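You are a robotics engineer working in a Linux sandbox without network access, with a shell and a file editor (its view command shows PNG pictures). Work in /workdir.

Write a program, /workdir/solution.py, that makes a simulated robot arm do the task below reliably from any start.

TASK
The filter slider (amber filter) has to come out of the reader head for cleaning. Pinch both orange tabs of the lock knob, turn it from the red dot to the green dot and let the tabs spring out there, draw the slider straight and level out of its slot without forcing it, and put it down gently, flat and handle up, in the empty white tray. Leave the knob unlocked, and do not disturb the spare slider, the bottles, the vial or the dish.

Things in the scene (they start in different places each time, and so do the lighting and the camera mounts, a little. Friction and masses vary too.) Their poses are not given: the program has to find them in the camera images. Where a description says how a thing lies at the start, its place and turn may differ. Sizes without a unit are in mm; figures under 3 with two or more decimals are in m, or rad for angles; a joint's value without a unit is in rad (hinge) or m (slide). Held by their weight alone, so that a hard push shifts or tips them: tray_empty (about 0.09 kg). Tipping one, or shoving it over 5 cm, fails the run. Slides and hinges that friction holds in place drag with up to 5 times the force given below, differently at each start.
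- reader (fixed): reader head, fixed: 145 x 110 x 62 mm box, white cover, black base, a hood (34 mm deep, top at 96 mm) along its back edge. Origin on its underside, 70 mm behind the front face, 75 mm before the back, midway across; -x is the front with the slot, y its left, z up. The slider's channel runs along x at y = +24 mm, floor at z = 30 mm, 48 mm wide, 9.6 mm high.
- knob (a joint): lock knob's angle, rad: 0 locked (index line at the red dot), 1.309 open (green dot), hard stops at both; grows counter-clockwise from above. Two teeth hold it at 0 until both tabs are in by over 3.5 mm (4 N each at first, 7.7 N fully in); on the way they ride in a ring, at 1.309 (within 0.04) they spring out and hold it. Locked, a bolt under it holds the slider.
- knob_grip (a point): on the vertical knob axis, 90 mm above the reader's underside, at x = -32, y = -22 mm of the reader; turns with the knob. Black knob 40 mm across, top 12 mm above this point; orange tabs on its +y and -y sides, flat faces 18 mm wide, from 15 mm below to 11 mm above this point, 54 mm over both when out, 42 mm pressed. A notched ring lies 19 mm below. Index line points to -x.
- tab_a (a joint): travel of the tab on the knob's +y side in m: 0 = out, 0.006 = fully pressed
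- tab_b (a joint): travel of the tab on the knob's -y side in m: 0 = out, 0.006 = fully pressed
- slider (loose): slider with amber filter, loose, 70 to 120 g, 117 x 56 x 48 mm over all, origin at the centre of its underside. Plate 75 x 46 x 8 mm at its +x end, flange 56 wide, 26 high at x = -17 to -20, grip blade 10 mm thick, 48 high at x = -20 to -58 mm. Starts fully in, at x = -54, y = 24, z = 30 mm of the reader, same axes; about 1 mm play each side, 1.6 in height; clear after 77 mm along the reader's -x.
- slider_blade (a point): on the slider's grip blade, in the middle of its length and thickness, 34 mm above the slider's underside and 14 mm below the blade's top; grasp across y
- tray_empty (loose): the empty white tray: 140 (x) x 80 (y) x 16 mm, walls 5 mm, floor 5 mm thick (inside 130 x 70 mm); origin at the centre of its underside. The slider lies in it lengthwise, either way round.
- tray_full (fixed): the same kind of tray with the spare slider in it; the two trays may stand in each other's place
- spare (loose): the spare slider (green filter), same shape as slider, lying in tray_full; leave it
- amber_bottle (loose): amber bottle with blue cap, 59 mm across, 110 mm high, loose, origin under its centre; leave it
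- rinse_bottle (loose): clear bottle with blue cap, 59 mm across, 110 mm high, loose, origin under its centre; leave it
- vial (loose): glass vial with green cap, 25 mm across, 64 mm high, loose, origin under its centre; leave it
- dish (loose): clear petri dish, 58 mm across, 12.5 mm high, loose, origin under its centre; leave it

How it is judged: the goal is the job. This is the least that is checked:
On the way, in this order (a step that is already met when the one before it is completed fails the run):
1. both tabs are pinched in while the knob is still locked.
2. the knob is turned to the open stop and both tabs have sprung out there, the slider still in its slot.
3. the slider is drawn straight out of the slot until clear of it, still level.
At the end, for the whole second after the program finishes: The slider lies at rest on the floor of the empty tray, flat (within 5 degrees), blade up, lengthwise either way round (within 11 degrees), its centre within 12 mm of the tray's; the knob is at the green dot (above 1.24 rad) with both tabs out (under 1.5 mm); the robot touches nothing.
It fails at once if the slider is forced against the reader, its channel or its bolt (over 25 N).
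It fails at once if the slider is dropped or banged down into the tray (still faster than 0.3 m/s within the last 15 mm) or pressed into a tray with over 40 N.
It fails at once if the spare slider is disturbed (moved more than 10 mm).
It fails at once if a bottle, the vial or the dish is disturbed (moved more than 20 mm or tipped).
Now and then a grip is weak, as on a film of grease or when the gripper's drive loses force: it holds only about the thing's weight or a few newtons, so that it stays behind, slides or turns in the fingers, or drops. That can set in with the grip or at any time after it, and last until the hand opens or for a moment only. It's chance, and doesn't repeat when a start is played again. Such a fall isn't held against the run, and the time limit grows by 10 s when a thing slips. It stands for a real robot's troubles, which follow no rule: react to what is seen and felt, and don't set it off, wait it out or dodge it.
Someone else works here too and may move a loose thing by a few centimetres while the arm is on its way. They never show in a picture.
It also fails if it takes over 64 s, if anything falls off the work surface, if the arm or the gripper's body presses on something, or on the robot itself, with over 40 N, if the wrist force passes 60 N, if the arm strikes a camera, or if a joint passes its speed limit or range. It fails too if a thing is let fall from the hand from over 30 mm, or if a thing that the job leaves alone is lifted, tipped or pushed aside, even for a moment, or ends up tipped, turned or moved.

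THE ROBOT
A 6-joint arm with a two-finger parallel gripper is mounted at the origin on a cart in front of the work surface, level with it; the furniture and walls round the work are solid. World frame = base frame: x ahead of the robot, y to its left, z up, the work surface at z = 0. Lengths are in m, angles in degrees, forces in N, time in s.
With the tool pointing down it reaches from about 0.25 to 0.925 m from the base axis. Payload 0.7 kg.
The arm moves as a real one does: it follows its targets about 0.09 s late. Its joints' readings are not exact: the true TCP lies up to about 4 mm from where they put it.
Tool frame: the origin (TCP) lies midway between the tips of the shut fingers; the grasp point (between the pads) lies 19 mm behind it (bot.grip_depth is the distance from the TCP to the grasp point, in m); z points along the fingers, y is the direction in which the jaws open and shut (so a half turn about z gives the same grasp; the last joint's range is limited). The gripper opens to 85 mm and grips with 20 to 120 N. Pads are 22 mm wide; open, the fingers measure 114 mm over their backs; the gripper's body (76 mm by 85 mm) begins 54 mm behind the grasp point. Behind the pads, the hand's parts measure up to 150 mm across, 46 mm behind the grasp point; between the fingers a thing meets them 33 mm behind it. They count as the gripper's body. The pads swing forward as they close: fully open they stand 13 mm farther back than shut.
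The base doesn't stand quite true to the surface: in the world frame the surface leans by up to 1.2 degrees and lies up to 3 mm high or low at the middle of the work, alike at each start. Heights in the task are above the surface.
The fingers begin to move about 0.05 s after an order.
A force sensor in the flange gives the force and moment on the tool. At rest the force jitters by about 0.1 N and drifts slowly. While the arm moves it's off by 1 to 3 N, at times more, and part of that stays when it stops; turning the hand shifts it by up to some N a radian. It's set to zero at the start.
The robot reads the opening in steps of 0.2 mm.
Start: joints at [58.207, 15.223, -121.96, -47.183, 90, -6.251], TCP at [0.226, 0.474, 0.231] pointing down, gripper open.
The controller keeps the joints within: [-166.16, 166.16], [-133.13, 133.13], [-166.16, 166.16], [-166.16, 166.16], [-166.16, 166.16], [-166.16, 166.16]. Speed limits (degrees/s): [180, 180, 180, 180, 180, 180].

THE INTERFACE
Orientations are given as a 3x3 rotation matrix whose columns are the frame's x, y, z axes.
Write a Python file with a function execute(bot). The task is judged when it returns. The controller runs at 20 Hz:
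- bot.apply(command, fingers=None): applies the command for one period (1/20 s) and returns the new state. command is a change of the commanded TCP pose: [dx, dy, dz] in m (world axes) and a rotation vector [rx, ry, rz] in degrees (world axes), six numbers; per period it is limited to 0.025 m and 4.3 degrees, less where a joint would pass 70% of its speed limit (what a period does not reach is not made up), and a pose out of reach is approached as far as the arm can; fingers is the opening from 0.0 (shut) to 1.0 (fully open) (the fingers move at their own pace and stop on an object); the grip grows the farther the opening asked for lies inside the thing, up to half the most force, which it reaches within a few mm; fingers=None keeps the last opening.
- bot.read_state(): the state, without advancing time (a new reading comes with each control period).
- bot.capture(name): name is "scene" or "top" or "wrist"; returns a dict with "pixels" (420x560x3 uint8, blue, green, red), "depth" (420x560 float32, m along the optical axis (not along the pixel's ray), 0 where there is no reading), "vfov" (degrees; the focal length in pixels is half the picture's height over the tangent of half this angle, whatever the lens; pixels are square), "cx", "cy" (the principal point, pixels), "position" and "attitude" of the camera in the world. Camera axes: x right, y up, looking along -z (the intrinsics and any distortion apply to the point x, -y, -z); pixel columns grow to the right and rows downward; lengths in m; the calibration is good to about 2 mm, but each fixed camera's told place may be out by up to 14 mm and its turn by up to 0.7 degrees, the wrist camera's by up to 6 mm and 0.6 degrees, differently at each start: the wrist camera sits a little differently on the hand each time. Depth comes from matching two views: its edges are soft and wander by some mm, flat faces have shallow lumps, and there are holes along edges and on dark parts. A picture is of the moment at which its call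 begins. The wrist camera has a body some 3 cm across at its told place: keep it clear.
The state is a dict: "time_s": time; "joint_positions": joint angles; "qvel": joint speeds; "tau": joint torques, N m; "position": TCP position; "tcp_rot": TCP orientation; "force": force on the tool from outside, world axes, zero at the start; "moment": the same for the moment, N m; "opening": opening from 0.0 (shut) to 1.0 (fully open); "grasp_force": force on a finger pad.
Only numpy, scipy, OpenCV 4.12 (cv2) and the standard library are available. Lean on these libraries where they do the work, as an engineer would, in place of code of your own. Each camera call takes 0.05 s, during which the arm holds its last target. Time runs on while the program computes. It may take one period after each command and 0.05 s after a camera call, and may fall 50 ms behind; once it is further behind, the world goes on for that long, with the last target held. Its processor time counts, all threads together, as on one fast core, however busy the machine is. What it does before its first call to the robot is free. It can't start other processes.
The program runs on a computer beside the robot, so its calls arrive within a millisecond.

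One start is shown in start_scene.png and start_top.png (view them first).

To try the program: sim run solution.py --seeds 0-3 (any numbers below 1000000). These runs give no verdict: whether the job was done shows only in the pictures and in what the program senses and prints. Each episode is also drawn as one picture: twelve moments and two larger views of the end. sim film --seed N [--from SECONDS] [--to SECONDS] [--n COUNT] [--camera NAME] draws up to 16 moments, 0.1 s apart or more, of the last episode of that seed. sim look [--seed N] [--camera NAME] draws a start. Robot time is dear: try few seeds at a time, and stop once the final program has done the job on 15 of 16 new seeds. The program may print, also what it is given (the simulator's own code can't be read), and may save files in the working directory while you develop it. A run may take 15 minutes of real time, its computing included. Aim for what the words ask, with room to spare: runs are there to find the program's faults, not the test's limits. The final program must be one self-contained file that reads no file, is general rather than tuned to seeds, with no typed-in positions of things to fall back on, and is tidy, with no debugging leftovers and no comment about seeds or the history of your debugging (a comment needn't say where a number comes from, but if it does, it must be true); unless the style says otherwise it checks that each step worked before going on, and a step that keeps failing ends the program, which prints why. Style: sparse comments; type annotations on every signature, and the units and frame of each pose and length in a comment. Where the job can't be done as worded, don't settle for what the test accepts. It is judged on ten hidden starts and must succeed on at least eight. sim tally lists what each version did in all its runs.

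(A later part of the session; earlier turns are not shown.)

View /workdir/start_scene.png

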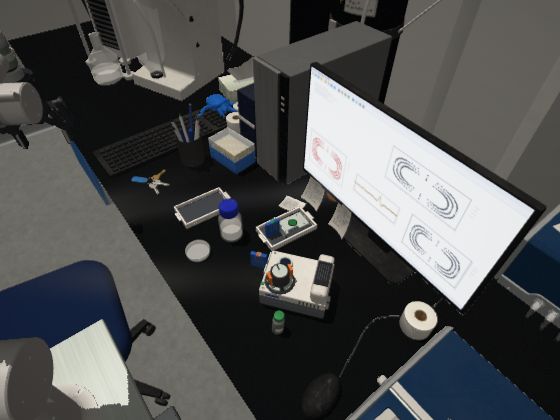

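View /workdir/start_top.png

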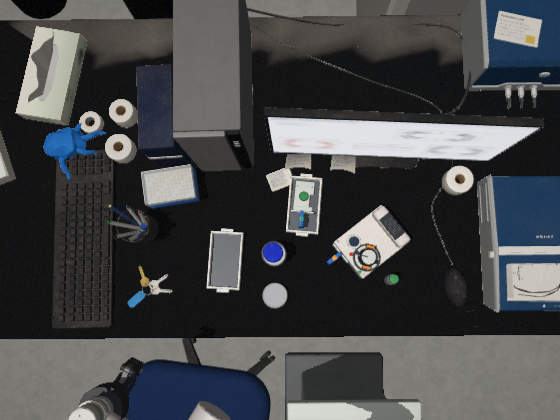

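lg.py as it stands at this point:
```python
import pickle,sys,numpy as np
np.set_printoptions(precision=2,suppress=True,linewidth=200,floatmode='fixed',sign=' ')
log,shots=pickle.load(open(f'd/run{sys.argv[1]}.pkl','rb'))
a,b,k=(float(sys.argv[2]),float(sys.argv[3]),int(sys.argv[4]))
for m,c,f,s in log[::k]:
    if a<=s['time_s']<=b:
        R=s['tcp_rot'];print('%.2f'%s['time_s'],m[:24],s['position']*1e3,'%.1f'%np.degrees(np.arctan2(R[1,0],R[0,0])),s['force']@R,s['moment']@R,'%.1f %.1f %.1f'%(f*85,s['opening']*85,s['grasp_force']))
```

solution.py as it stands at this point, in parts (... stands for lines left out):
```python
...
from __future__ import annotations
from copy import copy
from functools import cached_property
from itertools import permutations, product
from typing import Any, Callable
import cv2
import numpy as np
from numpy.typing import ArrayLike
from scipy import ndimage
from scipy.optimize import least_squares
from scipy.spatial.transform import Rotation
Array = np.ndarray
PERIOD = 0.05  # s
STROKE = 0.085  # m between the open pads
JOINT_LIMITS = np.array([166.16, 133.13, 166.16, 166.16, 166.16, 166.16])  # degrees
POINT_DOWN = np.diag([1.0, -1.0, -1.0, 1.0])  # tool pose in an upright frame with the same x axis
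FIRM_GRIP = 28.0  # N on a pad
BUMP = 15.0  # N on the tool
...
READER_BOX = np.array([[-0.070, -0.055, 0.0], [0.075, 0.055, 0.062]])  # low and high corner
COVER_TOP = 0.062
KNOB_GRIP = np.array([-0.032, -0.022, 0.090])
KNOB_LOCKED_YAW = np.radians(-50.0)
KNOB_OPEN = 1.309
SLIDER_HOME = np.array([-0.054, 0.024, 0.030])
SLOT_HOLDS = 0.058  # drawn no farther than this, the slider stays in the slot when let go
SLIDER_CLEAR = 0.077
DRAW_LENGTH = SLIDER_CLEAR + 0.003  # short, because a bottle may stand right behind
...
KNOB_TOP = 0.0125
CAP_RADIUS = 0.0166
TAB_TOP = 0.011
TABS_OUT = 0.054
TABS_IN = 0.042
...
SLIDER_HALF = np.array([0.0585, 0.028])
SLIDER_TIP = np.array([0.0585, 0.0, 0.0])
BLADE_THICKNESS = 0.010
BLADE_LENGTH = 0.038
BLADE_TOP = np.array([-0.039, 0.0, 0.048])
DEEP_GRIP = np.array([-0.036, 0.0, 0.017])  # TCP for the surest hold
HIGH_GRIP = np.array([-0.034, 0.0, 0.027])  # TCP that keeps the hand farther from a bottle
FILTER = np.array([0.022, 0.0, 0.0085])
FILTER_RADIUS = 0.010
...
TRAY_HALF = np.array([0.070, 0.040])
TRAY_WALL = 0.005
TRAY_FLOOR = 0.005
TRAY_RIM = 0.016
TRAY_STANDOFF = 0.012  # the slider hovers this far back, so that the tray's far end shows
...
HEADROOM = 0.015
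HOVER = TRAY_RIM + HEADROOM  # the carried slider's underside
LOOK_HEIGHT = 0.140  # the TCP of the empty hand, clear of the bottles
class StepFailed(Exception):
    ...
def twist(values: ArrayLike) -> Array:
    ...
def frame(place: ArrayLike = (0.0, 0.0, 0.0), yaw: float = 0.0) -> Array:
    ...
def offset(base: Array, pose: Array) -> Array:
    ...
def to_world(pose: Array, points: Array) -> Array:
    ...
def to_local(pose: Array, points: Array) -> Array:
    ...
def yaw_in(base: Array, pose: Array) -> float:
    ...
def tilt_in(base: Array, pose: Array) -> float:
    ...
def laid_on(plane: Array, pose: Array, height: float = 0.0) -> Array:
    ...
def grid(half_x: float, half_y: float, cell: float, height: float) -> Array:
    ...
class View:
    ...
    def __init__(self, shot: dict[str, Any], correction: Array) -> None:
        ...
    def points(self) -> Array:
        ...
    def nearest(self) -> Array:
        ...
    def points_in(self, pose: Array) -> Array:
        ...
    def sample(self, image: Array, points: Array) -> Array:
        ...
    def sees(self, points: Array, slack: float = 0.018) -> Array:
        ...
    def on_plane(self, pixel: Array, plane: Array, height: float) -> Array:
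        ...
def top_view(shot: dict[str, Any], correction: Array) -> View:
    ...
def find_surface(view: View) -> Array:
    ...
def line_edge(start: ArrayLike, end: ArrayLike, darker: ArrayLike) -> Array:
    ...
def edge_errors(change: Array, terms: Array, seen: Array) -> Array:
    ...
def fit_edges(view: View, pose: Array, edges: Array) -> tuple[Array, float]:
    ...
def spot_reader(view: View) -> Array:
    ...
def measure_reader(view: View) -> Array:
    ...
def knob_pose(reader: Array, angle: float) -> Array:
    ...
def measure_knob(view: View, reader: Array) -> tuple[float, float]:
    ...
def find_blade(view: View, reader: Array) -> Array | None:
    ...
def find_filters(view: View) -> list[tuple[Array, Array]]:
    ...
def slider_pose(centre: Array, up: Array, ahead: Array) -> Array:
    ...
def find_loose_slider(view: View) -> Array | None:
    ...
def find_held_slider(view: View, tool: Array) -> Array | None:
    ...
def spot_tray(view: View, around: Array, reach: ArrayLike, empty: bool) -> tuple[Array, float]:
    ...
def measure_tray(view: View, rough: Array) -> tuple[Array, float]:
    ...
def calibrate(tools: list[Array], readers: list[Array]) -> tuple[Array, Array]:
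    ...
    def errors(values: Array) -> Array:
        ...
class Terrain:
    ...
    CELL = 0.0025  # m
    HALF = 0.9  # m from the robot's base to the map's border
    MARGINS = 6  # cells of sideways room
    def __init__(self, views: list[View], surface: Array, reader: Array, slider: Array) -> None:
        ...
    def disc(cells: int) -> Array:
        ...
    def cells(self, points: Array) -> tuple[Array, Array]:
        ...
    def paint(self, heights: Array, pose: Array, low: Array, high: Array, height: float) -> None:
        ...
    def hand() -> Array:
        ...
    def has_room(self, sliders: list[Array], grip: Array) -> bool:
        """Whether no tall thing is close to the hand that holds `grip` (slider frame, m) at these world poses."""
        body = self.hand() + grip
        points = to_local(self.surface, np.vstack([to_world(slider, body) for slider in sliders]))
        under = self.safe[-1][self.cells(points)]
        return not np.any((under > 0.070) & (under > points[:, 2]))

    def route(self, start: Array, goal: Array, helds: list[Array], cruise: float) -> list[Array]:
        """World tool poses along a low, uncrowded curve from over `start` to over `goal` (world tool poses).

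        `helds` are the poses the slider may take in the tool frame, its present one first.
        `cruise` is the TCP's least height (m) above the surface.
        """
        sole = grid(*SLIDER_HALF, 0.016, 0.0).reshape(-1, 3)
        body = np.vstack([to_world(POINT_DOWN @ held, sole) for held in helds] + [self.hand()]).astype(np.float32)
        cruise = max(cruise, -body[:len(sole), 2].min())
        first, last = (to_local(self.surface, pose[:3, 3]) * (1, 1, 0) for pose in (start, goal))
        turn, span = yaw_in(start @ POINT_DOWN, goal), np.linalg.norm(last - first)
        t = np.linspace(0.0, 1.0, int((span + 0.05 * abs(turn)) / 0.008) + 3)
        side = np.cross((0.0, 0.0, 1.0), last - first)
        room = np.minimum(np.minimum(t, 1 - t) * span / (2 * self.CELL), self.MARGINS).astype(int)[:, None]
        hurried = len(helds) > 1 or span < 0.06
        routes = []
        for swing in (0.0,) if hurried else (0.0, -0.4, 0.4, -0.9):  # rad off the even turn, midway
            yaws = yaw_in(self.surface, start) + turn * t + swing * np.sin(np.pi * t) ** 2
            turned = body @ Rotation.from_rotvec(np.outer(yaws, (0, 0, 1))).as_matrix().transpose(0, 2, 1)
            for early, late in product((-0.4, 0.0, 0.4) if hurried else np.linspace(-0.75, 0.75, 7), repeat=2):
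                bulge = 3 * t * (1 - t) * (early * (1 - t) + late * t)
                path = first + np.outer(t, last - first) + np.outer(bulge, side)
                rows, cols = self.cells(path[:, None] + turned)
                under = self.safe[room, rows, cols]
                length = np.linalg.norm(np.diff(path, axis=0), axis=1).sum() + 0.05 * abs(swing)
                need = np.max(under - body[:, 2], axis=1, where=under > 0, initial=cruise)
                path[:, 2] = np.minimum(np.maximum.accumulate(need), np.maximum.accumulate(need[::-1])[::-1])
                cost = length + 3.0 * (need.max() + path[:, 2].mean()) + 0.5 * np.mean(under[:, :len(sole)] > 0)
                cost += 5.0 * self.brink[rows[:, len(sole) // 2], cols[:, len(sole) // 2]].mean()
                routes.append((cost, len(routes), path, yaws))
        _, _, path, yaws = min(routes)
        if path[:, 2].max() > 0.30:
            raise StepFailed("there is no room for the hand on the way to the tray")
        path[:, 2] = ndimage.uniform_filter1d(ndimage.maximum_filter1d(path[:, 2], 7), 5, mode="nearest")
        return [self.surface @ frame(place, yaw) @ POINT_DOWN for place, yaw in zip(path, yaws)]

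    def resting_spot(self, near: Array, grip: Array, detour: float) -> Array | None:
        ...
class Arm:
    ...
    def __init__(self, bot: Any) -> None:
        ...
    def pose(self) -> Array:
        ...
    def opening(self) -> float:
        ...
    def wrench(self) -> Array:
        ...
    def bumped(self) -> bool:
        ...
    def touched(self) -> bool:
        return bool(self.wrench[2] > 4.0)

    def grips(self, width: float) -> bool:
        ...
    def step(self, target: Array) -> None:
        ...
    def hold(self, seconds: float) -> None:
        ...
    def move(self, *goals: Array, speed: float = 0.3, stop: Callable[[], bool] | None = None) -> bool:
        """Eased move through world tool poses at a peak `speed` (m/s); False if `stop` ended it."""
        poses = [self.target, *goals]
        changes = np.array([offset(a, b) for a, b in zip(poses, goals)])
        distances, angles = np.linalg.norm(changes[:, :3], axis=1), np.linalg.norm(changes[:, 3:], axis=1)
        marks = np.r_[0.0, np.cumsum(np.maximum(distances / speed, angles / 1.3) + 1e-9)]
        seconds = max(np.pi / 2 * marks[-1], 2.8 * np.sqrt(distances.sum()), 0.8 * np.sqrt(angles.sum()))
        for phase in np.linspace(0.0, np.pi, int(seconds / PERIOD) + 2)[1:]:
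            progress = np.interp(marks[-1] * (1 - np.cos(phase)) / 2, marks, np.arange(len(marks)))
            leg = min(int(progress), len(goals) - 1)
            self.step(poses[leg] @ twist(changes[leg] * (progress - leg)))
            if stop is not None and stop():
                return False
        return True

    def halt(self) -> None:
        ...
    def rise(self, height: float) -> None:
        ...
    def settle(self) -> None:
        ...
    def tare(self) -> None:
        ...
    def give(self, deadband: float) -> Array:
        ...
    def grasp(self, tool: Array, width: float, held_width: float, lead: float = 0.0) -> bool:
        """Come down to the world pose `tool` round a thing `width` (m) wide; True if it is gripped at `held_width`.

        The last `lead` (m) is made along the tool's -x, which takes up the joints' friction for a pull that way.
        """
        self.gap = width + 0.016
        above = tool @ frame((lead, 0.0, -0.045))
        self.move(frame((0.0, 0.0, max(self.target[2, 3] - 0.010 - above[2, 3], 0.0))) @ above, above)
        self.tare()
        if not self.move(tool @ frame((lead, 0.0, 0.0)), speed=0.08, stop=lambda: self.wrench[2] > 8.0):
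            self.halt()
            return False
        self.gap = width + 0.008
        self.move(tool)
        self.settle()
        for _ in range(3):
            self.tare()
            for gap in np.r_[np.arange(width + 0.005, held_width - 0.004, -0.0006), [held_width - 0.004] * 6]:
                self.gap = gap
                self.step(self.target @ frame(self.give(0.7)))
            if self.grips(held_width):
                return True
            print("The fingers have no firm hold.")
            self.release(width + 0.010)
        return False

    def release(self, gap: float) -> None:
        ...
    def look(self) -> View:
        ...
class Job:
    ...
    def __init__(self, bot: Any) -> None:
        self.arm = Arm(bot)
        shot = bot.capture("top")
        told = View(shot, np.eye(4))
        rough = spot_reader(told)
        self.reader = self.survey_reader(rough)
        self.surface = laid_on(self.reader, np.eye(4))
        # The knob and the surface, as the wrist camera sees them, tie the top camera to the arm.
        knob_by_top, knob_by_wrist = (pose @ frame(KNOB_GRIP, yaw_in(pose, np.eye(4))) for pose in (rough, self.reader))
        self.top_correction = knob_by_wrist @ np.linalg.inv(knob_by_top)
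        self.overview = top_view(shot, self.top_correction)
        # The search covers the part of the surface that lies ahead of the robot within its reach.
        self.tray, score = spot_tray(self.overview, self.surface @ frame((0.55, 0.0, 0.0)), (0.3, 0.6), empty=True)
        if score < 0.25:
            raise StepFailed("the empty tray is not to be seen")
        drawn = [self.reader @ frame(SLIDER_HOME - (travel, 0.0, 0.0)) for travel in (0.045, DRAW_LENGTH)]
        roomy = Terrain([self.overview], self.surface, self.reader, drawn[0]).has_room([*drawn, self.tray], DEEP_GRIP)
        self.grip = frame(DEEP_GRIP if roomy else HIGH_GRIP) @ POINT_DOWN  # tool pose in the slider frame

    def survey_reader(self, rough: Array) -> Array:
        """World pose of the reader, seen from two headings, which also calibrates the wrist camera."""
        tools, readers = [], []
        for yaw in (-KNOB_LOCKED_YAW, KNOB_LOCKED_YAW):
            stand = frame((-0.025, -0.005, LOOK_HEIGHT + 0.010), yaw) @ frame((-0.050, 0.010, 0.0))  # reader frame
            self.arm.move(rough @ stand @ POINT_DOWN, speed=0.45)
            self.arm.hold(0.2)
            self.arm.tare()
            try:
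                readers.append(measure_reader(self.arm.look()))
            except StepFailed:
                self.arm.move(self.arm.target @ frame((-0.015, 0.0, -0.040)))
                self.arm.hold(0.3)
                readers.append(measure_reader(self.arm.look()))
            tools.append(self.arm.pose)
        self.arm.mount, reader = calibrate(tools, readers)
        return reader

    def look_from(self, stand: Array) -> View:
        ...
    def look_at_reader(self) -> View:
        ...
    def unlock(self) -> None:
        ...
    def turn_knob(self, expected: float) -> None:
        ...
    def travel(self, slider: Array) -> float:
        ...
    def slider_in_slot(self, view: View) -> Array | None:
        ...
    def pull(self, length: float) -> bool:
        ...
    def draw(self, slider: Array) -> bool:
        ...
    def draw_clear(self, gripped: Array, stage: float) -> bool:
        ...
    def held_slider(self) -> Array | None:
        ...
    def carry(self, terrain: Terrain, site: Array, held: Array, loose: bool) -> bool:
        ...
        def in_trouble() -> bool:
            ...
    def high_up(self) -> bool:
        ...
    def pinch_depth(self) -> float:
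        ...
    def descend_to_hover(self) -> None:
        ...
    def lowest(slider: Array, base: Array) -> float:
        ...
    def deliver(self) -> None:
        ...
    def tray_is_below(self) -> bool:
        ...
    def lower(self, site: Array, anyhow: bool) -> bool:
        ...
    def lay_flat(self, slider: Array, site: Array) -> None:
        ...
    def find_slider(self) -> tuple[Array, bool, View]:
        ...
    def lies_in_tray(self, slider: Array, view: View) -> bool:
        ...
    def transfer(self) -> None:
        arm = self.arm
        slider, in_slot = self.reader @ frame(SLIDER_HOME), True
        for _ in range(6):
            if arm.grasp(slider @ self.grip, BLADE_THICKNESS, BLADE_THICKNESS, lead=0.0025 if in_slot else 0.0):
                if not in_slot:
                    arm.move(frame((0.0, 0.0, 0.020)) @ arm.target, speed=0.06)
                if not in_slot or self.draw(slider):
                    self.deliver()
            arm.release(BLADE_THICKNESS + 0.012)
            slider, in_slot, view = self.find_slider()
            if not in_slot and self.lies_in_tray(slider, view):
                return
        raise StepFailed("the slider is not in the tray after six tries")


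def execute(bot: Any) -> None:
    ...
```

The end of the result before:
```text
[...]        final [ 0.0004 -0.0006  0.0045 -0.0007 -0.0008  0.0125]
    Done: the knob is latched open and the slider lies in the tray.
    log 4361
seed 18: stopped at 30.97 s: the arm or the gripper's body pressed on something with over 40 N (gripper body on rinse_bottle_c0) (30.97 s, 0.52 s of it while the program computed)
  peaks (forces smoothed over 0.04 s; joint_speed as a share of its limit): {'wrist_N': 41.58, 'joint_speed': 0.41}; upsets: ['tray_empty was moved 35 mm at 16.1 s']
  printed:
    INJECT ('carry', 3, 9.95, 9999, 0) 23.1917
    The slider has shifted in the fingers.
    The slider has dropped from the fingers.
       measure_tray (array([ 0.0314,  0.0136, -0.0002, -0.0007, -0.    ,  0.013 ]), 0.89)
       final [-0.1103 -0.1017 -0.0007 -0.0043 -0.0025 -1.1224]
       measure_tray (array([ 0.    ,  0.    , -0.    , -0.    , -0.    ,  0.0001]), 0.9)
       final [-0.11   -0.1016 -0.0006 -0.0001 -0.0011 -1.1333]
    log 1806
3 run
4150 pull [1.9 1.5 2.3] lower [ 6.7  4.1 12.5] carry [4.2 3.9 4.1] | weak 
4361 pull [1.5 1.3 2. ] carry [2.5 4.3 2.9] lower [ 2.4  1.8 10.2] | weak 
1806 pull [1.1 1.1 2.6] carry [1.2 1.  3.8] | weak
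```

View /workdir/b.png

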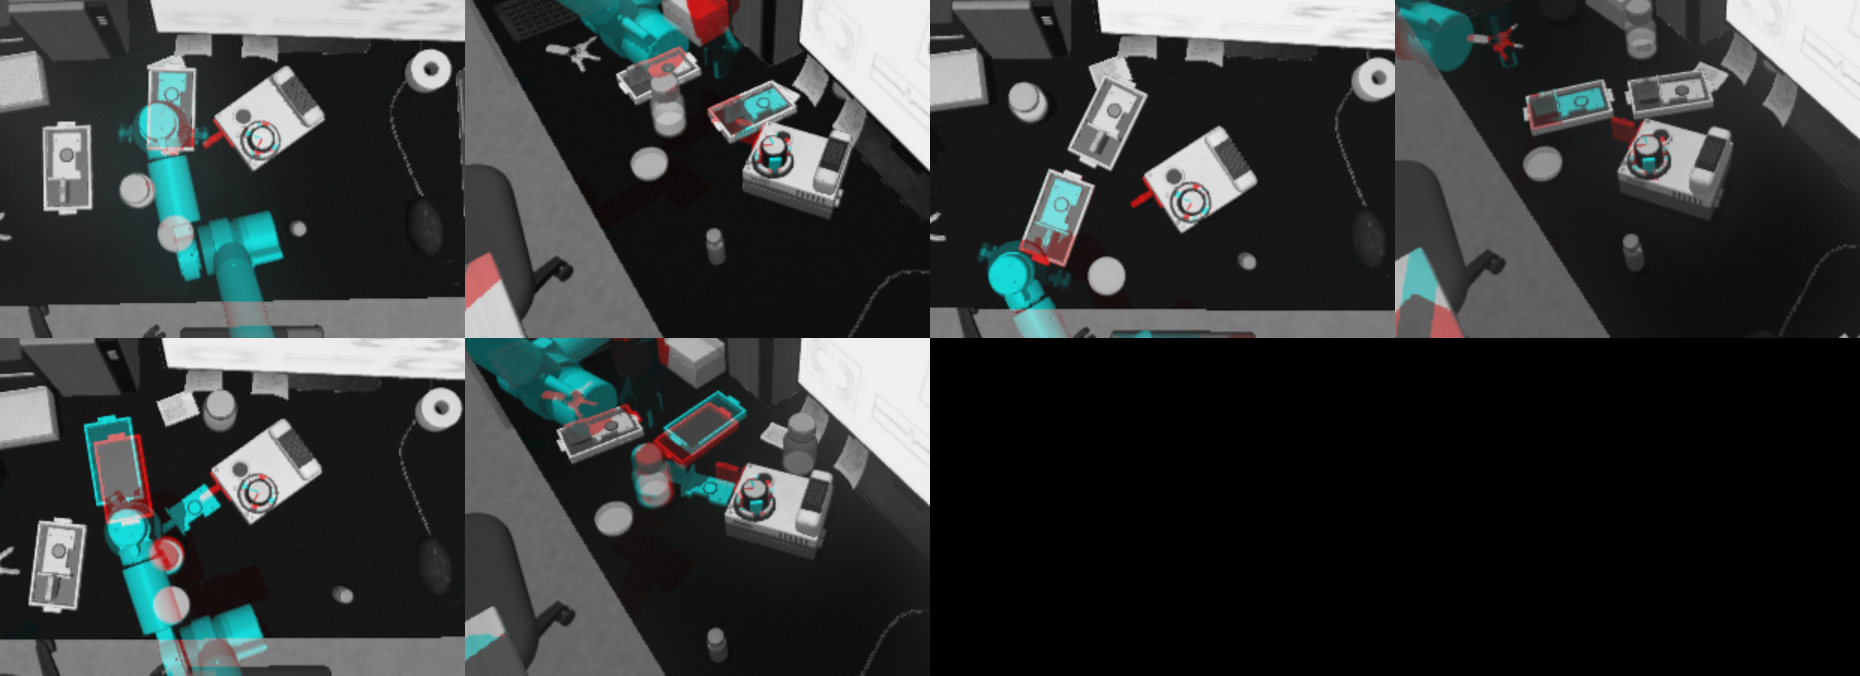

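```bash
cd /workdir; python3 - <<'E'
s=open('solution.py').read()
def rep(a,b):
    global s
    assert s.count(a)==1,(s.count(a),a); s=s.replace(a,b)
def cut(a,b,new):
    global s
    i=s.index(a);j=s.index(b,i);s=s[:i]+new+s[j:]
rep('''    def route(''','''    def blocks(self, tool: Array) -> bool:
        """Whether the hand at the world pose `tool` would be well inside a thing."""
        points = to_local(self.surface, to_world(tool @ POINT_DOWN, self.hand()))
        return bool(np.any(cv2.erode(self.safe[0], self.disc(2))[self.cells(points)] - HEADROOM > points[:, 2] + 0.003))

    def route(''')
cut("        drawn = [self.reader","    def survey_reader",'''        self.terrain = Terrain([self.overview], self.surface, self.reader, self.reader @ frame(SLIDER_HOME))
        drawn = [self.reader @ frame(SLIDER_HOME - (travel, 0.0, 0.0)) for travel in (0.045, DRAW_LENGTH)]
        self.grip = self.choose_grip(drawn)  # tool pose in the slider frame

    def choose_grip(self, sliders: list[Array]) -> Array:
        """Tool pose in the slider frame that suits these world poses of the slider and its place in the tray."""
        return frame(DEEP_GRIP if self.terrain.has_room([*sliders, self.tray], DEEP_GRIP) else HIGH_GRIP) @ POINT_DOWN

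''')
rep('''            if not in_slot and self.lies_in_tray(slider, view):
                return
''','''            if in_slot:
                continue
            if self.lies_in_tray(slider, view):
                return
            self.grip = self.choose_grip([slider])
            if self.terrain.blocks(slider @ self.grip):
                raise StepFailed("the slider lies where the hand cannot reach it without pushing something aside")
''')
rep('''        distances, angles = np.linalg.norm(changes[:, :3], axis=1), np.linalg.norm(changes[:, 3:], axis=1)
''','''        distances = np.linalg.norm(changes[:, :3], axis=1)
        angles = np.linalg.norm(changes[:, 3:] * (3, 3, 1), axis=1)  # tilting the hand swings the whole arm
''')
rep('''        self.move(frame((0.0, 0.0, max(self.target[2, 3] - 0.010 - above[2, 3], 0.0))) @ above, above)
''','''        overhead = frame((0.0, 0.0, max(self.target[2, 3] - 0.010 - above[2, 3], 0.0))) @ above
        if not self.move(overhead, above, stop=self.bumped):
            self.halt()
            return False
''')
rep("speed=0.08, stop=lambda: self.wrench[2] > 8.0","speed=0.06, stop=self.touched")
rep("self.wrench[2] > 4.0","self.wrench[2] > 4.5")
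open('solution.py','w').write(s)
E
cat > t9.py <<'E'
from solution import *
import pickle
log,shots=pickle.load(open('d/run1806.pkl','rb'))
c=shots[0][1];v=top_view(c,np.eye(4));r=spot_reader(View(c,np.eye(4)));s=laid_on(r,np.eye(4));te=Terrain([v],s,r,r)
R=twist([0.5725,0.0314,0.0074,-0.0084,0.0081,-0.9466]);st=log[-1][3];T=frame(st['position']);T[:3,:3]=st['tcp_rot']
T=laid_on(s,r@np.linalg.inv(R)@T,.027)@POINT_DOWN;print(st['position'],te.blocks(T))
p=to_local(s,to_world(T@POINT_DOWN,te.hand()));print([(cv2.erode(te.safe[0],te.disc(k))[te.cells(p)]-.015-p[:,2]).max() for k in range(4)])
E
python3 t9.py; python3 lg.py 1806 22 23.3 2; sed -n '/^class Job/,$p' solution.py
```

```text
[0.49117797 0.19281261 0.06425798] True
[np.float64(0.07598216342926026), np.float64(0.06816672044992447), np.float64(0.05805287021398545), np.float64(0.04881701993942261)]
22.09 step<pull<draw_clear [ 504.17  168.59   65.19] -54.3 [ 3.22 -3.53  0.24] [ 0.01 -0.03  0.17] 6.0 8.5 58.9
22.19 step<pull<draw_clear [ 502.29  171.27   65.21] -54.2 [ 3.70 -3.83  1.14] [ 0.01 -0.01  0.19] 6.0 8.5 58.9
22.29 step<hold<draw_clear [ 500.80  173.32   65.21] -54.2 [ 3.43 -3.53  0.79] [ 0.02 -0.05  0.16] 6.0 8.5 58.9
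22.44 step<pull<draw_clear [ 500.70  173.56   65.24] -54.2 [ 3.13 -3.33  0.83] [ 0.01 -0.03  0.17] 6.0 8.5 58.9
22.54 step<pull<draw_clear [ 499.73  174.85   65.13] -54.3 [ 2.47 -4.08  0.35] [ 0.01  0.01  0.15] 6.0 8.5 58.9
22.64 step<pull<draw_clear [ 497.78  177.40   65.17] -54.3 [ 3.16 -4.45  0.57] [ 0.01 -0.02  0.18] 6.0 8.5 58.9
22.74 step<pull<draw_clear [ 495.97  180.06   65.29] -54.2 [ 2.97 -4.21  1.50] [ 0.00 -0.00  0.16] 6.0 8.5 58.9
22.84 step<hold<draw_clear [ 494.49  182.14   65.29] -54.2 [ 2.60 -3.77  0.96] [ 0.01 -0.04  0.17] 6.0 8.5 58.9
23.09 step<move<carry [ 494.36  182.38   65.31] -54.2 [ 3.05 -3.88  0.44] [ 0.02 -0.02  0.17] 6.0 8.5 58.9
23.24 step<move<carry [ 494.71  182.47   66.34] -54.2 [ 2.59 -3.01  1.65] [ 0.01 -0.02  0.14] 9.9 8.5 58.9
class Job:
    """The steps of the job and what is known of the scene; the poses kept here are in the world frame."""

    def __init__(self, bot: Any) -> None:
        self.arm = Arm(bot)
        shot = bot.capture("top")
        told = View(shot, np.eye(4))
        rough = spot_reader(told)
        self.reader = self.survey_reader(rough)
        self.surface = laid_on(self.reader, np.eye(4))
        # The knob and the surface, as the wrist camera sees them, tie the top camera to the arm.
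        knob_by_top, knob_by_wrist = (pose @ frame(KNOB_GRIP, yaw_in(pose, np.eye(4))) for pose in (rough, self.reader))
        self.top_correction = knob_by_wrist @ np.linalg.inv(knob_by_top)
        self.overview = top_view(shot, self.top_correction)
        # The search covers the part of the surface that lies ahead of the robot within its reach.
        self.tray, score = spot_tray(self.overview, self.surface @ frame((0.55, 0.0, 0.0)), (0.3, 0.6), empty=True)
        if score < 0.25:
            raise StepFailed("the empty tray is not to be seen")
        self.terrain = Terrain([self.overview], self.surface, self.reader, self.reader @ frame(SLIDER_HOME))
        drawn = [self.reader @ frame(SLIDER_HOME - (travel, 0.0, 0.0)) for travel in (0.045, DRAW_LENGTH)]
        self.grip = self.choose_grip(drawn)  # tool pose in the slider frame

    def choose_grip(self, sliders: list[Array]) -> Array:
        """Tool pose in the slider frame that suits these world poses of the slider and its place in the tray."""
        return frame(DEEP_GRIP if self.terrain.has_room([*sliders, self.tray], DEEP_GRIP) else HIGH_GRIP) @ POINT_DOWN

    def survey_reader(self, rough: Array) -> Array:
        """World pose of the reader, seen from two headings, which also calibrates the wrist camera."""
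        tools, readers = [], []
        for yaw in (-KNOB_LOCKED_YAW, KNOB_LOCKED_YAW):
            stand = frame((-0.025, -0.005, LOOK_HEIGHT + 0.010), yaw) @ frame((-0.050, 0.010, 0.0))  # reader frame
            self.arm.move(rough @ stand @ POINT_DOWN, speed=0.45)
            self.arm.hold(0.2)
            self.arm.tare()
            try:
                readers.append(measure_reader(self.arm.look()))
            except StepFailed:
                self.arm.move(self.arm.target @ frame((-0.015, 0.0, -0.040)))
                self.arm.hold(0.3)
                readers.append(measure_reader(self.arm.look()))
            tools.append(self.arm.pose)
        self.arm.mount, reader = calibrate(tools, readers)
        return reader

    def look_from(self, stand: Array) -> View:
        """Wrist view with the TCP at the upright world pose `stand`, reached by rising first."""
        self.arm.rise(stand[2, 3] - 0.010)
        self.arm.move(stand @ POINT_DOWN)
        self.arm.hold(0.25)
        return self.arm.look()

    def look_at_reader(self) -> View:
        """Wrist view from straight over the knob."""
        return self.look_from(self.reader @ frame((-0.098, -0.004, LOOK_HEIGHT)))

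    def unlock(self) -> None:
        angle = 0.0
        for _ in range(4):
            tool = knob_pose(self.reader, angle) @ frame((0.0, 0.0, -0.011)) @ POINT_DOWN
            if self.arm.grasp(tool, TABS_OUT, TABS_IN):
                self.turn_knob(KNOB_OPEN - angle)
            self.arm.release(TABS_OUT + 0.014)
            angle, width = measure_knob(self.look_at_reader(), self.reader)
            if angle > KNOB_OPEN - 0.2 and width > TABS_OUT - 0.002:  # the tabs come out only at a stop
                return
            angle = float(np.clip(angle, 0.0, KNOB_OPEN))
            print(f"The knob is at {angle:.2f} rad, {1000 * width:.0f} mm over its tabs: not latched open.")
        raise StepFailed("the knob would not latch at the green dot")

    def turn_knob(self, expected: float) -> None:
        """Turn the pinched knob until its stop is felt, about `expected` (rad) ahead, or the grip fails."""
        arm, turned, drag = self.arm, 0.0, []
        while turned < expected + 0.10 and arm.grips(TABS_IN) and np.linalg.norm(arm.wrench[:3]) < 2 * BUMP:
            advance = min(0.006 + 0.3 * turned, 0.035, max(0.005, 0.2 * (expected - 0.03 - turned)))
            arm.step(arm.target @ frame(arm.give(1.5), -advance))
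            turned += advance
            drag.append(-arm.wrench[5])
            if drag[-1] > 1.5 or (turned > expected - 0.06 and drag[-1] > np.median(drag) + 0.25):
                break
        arm.hold(0.1)

    def travel(self, slider: Array) -> float:
        """How far (m, along the reader's -x) the tip of the slider at the world pose given has come."""
        return float((SLIDER_HOME + SLIDER_TIP - to_local(self.reader, to_world(slider, SLIDER_TIP)))[0])

    def slider_in_slot(self, view: View) -> Array | None:
        """World pose of the slider if it sticks in its slot, where it sags once it is well out."""
        blade = find_blade(view, self.reader)
        if blade is None:
            return None
        travel, side, sag = SLIDER_HOME + BLADE_TOP - to_local(self.reader, blade)  # reader frame, m
        lip = np.r_[READER_BOX[0, 0], SLIDER_HOME[1:]]  # reader frame, m
        lever = lip[0] - (SLIDER_HOME[0] + BLADE_TOP[0] - travel)
        pitch, yaw = (-max(sag, 0.0) / lever, side / lever) if travel > 0.020 else (0.0, 0.0)
        travel = travel + pitch * BLADE_TOP[2] if travel > 0.002 else 0.0
        if travel > SLIDER_CLEAR - 0.002:
            return None
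        return self.reader @ twist(np.r_[lip, 0.0, pitch, yaw]) @ frame(SLIDER_HOME - lip - (travel, 0.0, 0.0))

    def pull(self, length: float) -> bool:
        """Pull the gripped slider `length` (m) along the tool's -x, yielding across it; False if it binds."""
        for _ in range(7):
            self.arm.step(self.arm.target @ frame(self.arm.give(2.0) * (0, 1, 1) - (length / 7, 0.0, 0.0)))
            if self.arm.bumped():
                self.arm.halt()
                print("The slider binds in its slot.")
                return False
        return True

    def draw(self, slider: Array) -> bool:
        """Draw the slider, gripped at the world pose given, clear of its slot; False if it needs a new grip."""
        arm, stage = self.arm, 0.011  # m between looks
        held = np.linalg.inv(arm.pose) @ slider  # tool frame
        level = self.reader @ frame(SLIDER_HOME - (self.travel(slider), 0.0, 0.0))
        arm.move(level @ np.linalg.inv(slider) @ arm.target, speed=0.02, stop=arm.bumped)
        sightings = []  # of the blade: tool frame, m
        while True:
            blade = find_blade(arm.look(), self.reader)
            if blade is not None:
                sightings.append(to_local(arm.pose, blade))
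            if blade is None or np.linalg.norm(sightings[-1] - sightings[0]) > 0.004 or not arm.grips(BLADE_THICKNESS):
                print("The slider slips in the fingers while in its slot.")
                arm.hold(0.2)
                return False
            left = SLOT_HOLDS - self.travel(arm.target @ held)
            if left < 0.001:
                break
            if not self.pull(min(left, stage)):
                return False
        return self.draw_clear(held, stage)

    def draw_clear(self, gripped: Array, stage: float) -> bool:
        """Finish the draw in stages (m), by sight of the filter; `gripped` is the slider's first pose, tool frame."""
        arm, levelled = self.arm, False
        for _ in range(7):
            held = self.held_slider()
            if held is None:
                return False
            slider = arm.pose @ held
            left, sags = DRAW_LENGTH - self.travel(slider), tilt_in(self.reader, slider) > 0.045
            out_of_slot = self.lowest(slider, self.reader) < SLIDER_HOME[2] - 0.003 and slider[2, 0] < -0.045
            if left < 0.001 or out_of_slot:
                return True
            stays_behind = self.travel(arm.pose @ gripped) - self.travel(slider) > 0.007
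            if left > 0.008 and (stays_behind or (sags and levelled) or not arm.grips(BLADE_THICKNESS)):
                print("The slider slips in the fingers at the mouth of its slot.")
                return False
            if left > 0.008 and sags:
                level = self.reader @ frame(SLIDER_HOME - (self.travel(slider), 0.0, 0.0))
                levelled = True
                arm.move(level @ np.linalg.inv(slider) @ arm.target, speed=0.02, stop=arm.bumped)
            elif not self.pull(min(left, stage)):
                return False
            arm.hold(0.15)
        return False

    def held_slider(self) -> Array | None:
        """The slider's pose in the tool frame, or None if the hand has lost it."""
        if self.arm.opening < BLADE_THICKNESS / 2:
            return None
        slider = find_held_slider(self.arm.look(), self.arm.pose)
        if slider is None:
            slider = find_held_slider(self.arm.look(), self.arm.pose)
        return None if slider is None else np.linalg.inv(self.arm.pose) @ slider

    def carry(self, terrain: Terrain, site: Array, held: Array, loose: bool) -> bool:
        """Bring the slider (`held`, tool frame) over the world pose `site`; False if it slips or bumps.

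        A `loose` slider's slipping is no reason to stop again; high up, it is given room to swing down.
        """
        arm, next_look = self.arm, 0.0

        def in_trouble() -> bool:
            nonlocal next_look
            if arm.bumped() or not (loose or arm.grips(BLADE_THICKNESS)):
                return True
            if arm.state["time_s"] < next_look:
                return False
            next_look = arm.state["time_s"] + 0.28
            now = self.held_slider()
            return now is None or (not loose and np.linalg.norm(offset(held, now)[:3]) > 0.005)

        pinch = frame((0.0, 0.0, -self.pinch_depth))  # tool frame
        helds = [pinch @ twist((0, 0, 0, 0, -swing, 0)) @ np.linalg.inv(pinch) @ held
                 for swing in ((0.0, 0.35, 0.7) if loose and self.high_up() else (0.0,))]
        route = terrain.route(arm.target, site @ self.grip, helds, HOVER + self.grip[2, 3])
        arrived = arm.move(*route, speed=0.22, stop=in_trouble)
        if arm.bumped():
            arm.halt()
        arm.hold(0.2 if arrived else 0.1)
        return arrived

    def high_up(self) -> bool:
        return bool(to_local(self.surface, self.arm.target[:3, 3])[2] - self.grip[2, 3] > 2 * HOVER)

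    @property
    def pinch_depth(self) -> float:
        """How far (m) behind the TCP the middle of the patch lies that the pads hold."""
        return (BLADE_TOP[2] - self.grip[2, 3]) / 2

    def descend_to_hover(self) -> None:
        """Sink until the slider is just above a tray's rim, where it hides least of it."""
        held = self.held_slider()
        excess = 0.0 if held is None else self.lowest(self.arm.target @ held, self.surface) - HOVER
        if excess > 0.003:
            if not self.arm.move(self.arm.target @ frame((0.0, 0.0, excess)), speed=0.12, stop=self.arm.bumped):
                self.arm.halt()
            self.arm.hold(0.2)

    @staticmethod
    def lowest(slider: Array, base: Array) -> float:
        """Height (m) of the lower end of the slider's underside in the frame of `base`; both are world poses."""
        return float(to_local(base, to_world(slider, np.array([SLIDER_TIP, -SLIDER_TIP])))[:, 2].min())

    def deliver(self) -> None:
        """Set the held slider down in the tray or, if it comes loose far from there, on bare surface."""
        arm, slips, before = self.arm, 0, np.linalg.inv(self.grip)
        views = [self.overview, top_view(arm.bot.capture("top"), self.top_correction)]
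        terrain = Terrain(views, self.surface, self.reader, arm.pose @ before)
        for _ in range(10):
            held = self.held_slider()
            if held is None:
                print("The slider has dropped from the fingers.")
                return
            if tilt_in(before, held) > 0.05 or np.linalg.norm(offset(before, held)[:3]) > 0.005:
                print("The slider has shifted in the fingers.")
                slips, before = slips + 1, held
            loose = slips > 1 or not arm.grips(BLADE_THICKNESS)
            below = laid_on(self.surface, arm.target @ np.linalg.inv(self.grip))
            to_tray = np.linalg.norm(offset(below, self.tray)[:2])
            unsafe = loose or np.linalg.norm(to_world(self.grip @ held, FILTER) - FILTER) > 0.012
            spot = terrain.resting_spot(below, self.grip[:3, 3], 0.1 if self.high_up() else 0.0) if unsafe else None
            to_spot = np.inf if spot is None else np.linalg.norm(offset(below, spot)[:2])
            if to_spot < to_tray - 0.020:
                if to_spot < 0.025 or self.carry(terrain, spot, held, loose):
                    arm.move(laid_on(spot, spot @ self.grip, to_local(spot, arm.target[:3, 3])[2]) @ POINT_DOWN)
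                    self.descend_to_hover()
                    self.lower(spot, anyhow=True)
                    return
            elif self.carry(terrain, self.tray @ frame((-TRAY_STANDOFF, 0.0, 0.0)), held, loose):
                self.descend_to_hover()
                if self.tray_is_below() and self.lower(self.tray @ frame((0.0, 0.0, TRAY_FLOOR)), anyhow=False):
                    return
        raise StepFailed("the slider could not be brought down in the tray")

    def tray_is_below(self) -> bool:
        """Update the tray's world pose from the hover; True if it is well seen and about where it was expected."""
        tray, share = measure_tray(self.arm.look(), self.tray)
        if share < 0.15:
            top = top_view(self.arm.bot.capture("top"), self.top_correction)
            from_above, score = spot_tray(top, self.tray, (0.06, 0.06), empty=False)
            tray = from_above if score > 0.1 else tray
        moved = np.linalg.norm(offset(self.tray, tray)[:2])
        self.tray = tray
        return share > 0.35 and moved < 0.008

    def lower(self, site: Array, anyhow: bool) -> bool:
        """Lower the slider until it rests at the world pose `site`.

        If something is in the way, the result is False, unless it may rest on that `anyhow`.
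        """
        arm = self.arm
        arm.tare()
        for _ in range(8):
            held = self.held_slider()
            if held is None:
                return True
            slider = arm.pose @ held
            height, droop = self.lowest(slider, site), offset(site, slider)[4]
            if height > 0.006:
                tool = laid_on(site, site, to_local(site, arm.target[:3, 3])[2]) @ POINT_DOWN
                miss = to_local(site, to_world(tool @ held, SLIDER_TIP)) - SLIDER_TIP
                tool = tool @ frame((-miss[0] - 0.008 * np.sin(droop), 0.0, 0.0))
                arm.move(tool, speed=0.1)
                if not arm.move(tool @ frame((0.0, 0.0, height - 0.003)), speed=0.05, stop=arm.touched):
                    arm.halt()
                    held = self.held_slider()
                    height = 0.0 if held is None else self.lowest(arm.pose @ held, site)
                    if height > 0.006 and not anyhow:
                        return False
                    site = site @ frame((0.0, 0.0, height))
            elif droop > 0.06:
                self.lay_flat(slider, site)
            else:
                if not arm.move(arm.target @ frame((0.0, 0.0, 0.010)), speed=0.012, stop=arm.touched):
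                    arm.halt()
                return True
            arm.hold(0.15)
        return True

    def lay_flat(self, slider: Array, site: Array) -> None:
        """Swing a drooping slider down about its tip until level with `site` (world poses), in a light grip."""
        arm = self.arm
        pinch = to_world(arm.pose, np.array([0.0, 0.0, -self.pinch_depth]))  # world, m
        flat = laid_on(site, slider @ frame(SLIDER_TIP)) @ frame(-SLIDER_TIP)
        shift = to_world(flat, to_local(slider, pinch)) - pinch
        arm.gap = BLADE_THICKNESS - 0.001
        if not arm.move(frame(shift) @ arm.target, speed=0.05, stop=arm.bumped):
            arm.halt()

    def find_slider(self) -> tuple[Array, bool, View]:
        """Look round the place where the hand let go: the slider's world pose, whether it is in the slot, the view."""
        below = laid_on(self.surface, self.arm.target)
        for back, height in ((0.035, LOOK_HEIGHT), (0.070, 0.230), (0.140, 0.230)):  # m
            view = self.look_from(below @ frame((-back, 0.0, height)))
            slider = self.slider_in_slot(view)
            if slider is not None:
                return slider, True, view
            slider = find_loose_slider(view)
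            if slider is None:
                continue
            if tilt_in(self.surface, slider) > 0.5:
                raise StepFailed("the slider has fallen so that its blade cannot be gripped from above")
            if height > LOOK_HEIGHT or np.linalg.norm(offset(below, slider @ self.grip)[:2]) > 0.025:
                view = self.look_from(laid_on(self.surface, slider) @ frame((-0.070, 0.0, LOOK_HEIGHT)))
                closer = find_loose_slider(view)
                slider = slider if closer is None else closer
            return slider, False, view
        raise StepFailed("the slider is lost from sight or has fallen over")

    def lies_in_tray(self, slider: Array, view: View) -> bool:
        """Whether the slider, at the world pose given, lies flat and lengthwise on the tray's floor."""
        tray, share = measure_tray(view, self.tray)
        if share > 0.35:
            self.tray = tray
        x, y, z = to_local(self.tray, slider[:3, 3])  # tray frame, m
        return (np.hypot(x, y) < 0.010 and abs(z - TRAY_FLOOR) < 0.003 and tilt_in(self.tray, slider) < 0.06
                and abs(np.sin(yaw_in(self.tray, slider))) < 0.16)

    def transfer(self) -> None:
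        arm = self.arm
        slider, in_slot = self.reader @ frame(SLIDER_HOME), True
        for _ in range(6):
            if arm.grasp(slider @ self.grip, BLADE_THICKNESS, BLADE_THICKNESS, lead=0.0025 if in_slot else 0.0):
                if not in_slot:
                    arm.move(frame((0.0, 0.0, 0.020)) @ arm.target, speed=0.06)
                if not in_slot or self.draw(slider):
                    self.deliver()
            arm.release(BLADE_THICKNESS + 0.012)
            slider, in_slot, view = self.find_slider()
            if in_slot:
                continue
            if self.lies_in_tray(slider, view):
                return
            self.grip = self.choose_grip([slider])
            if self.terrain.blocks(slider @ self.grip):
                raise StepFailed("the slider lies where the hand cannot reach it without pushing something aside")
        raise StepFailed("the slider is not in the tray after six tries")


def execute(bot: Any) -> None:
    cv2.setNumThreads(1)
    try:
        job = Job(bot)
        job.unlock()
        job.transfer()
    except StepFailed as reason:
        print(f"Stopped: {reason}.")
    else:
        print("Done: the knob is latched open and the slider lies in the tray.")
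```

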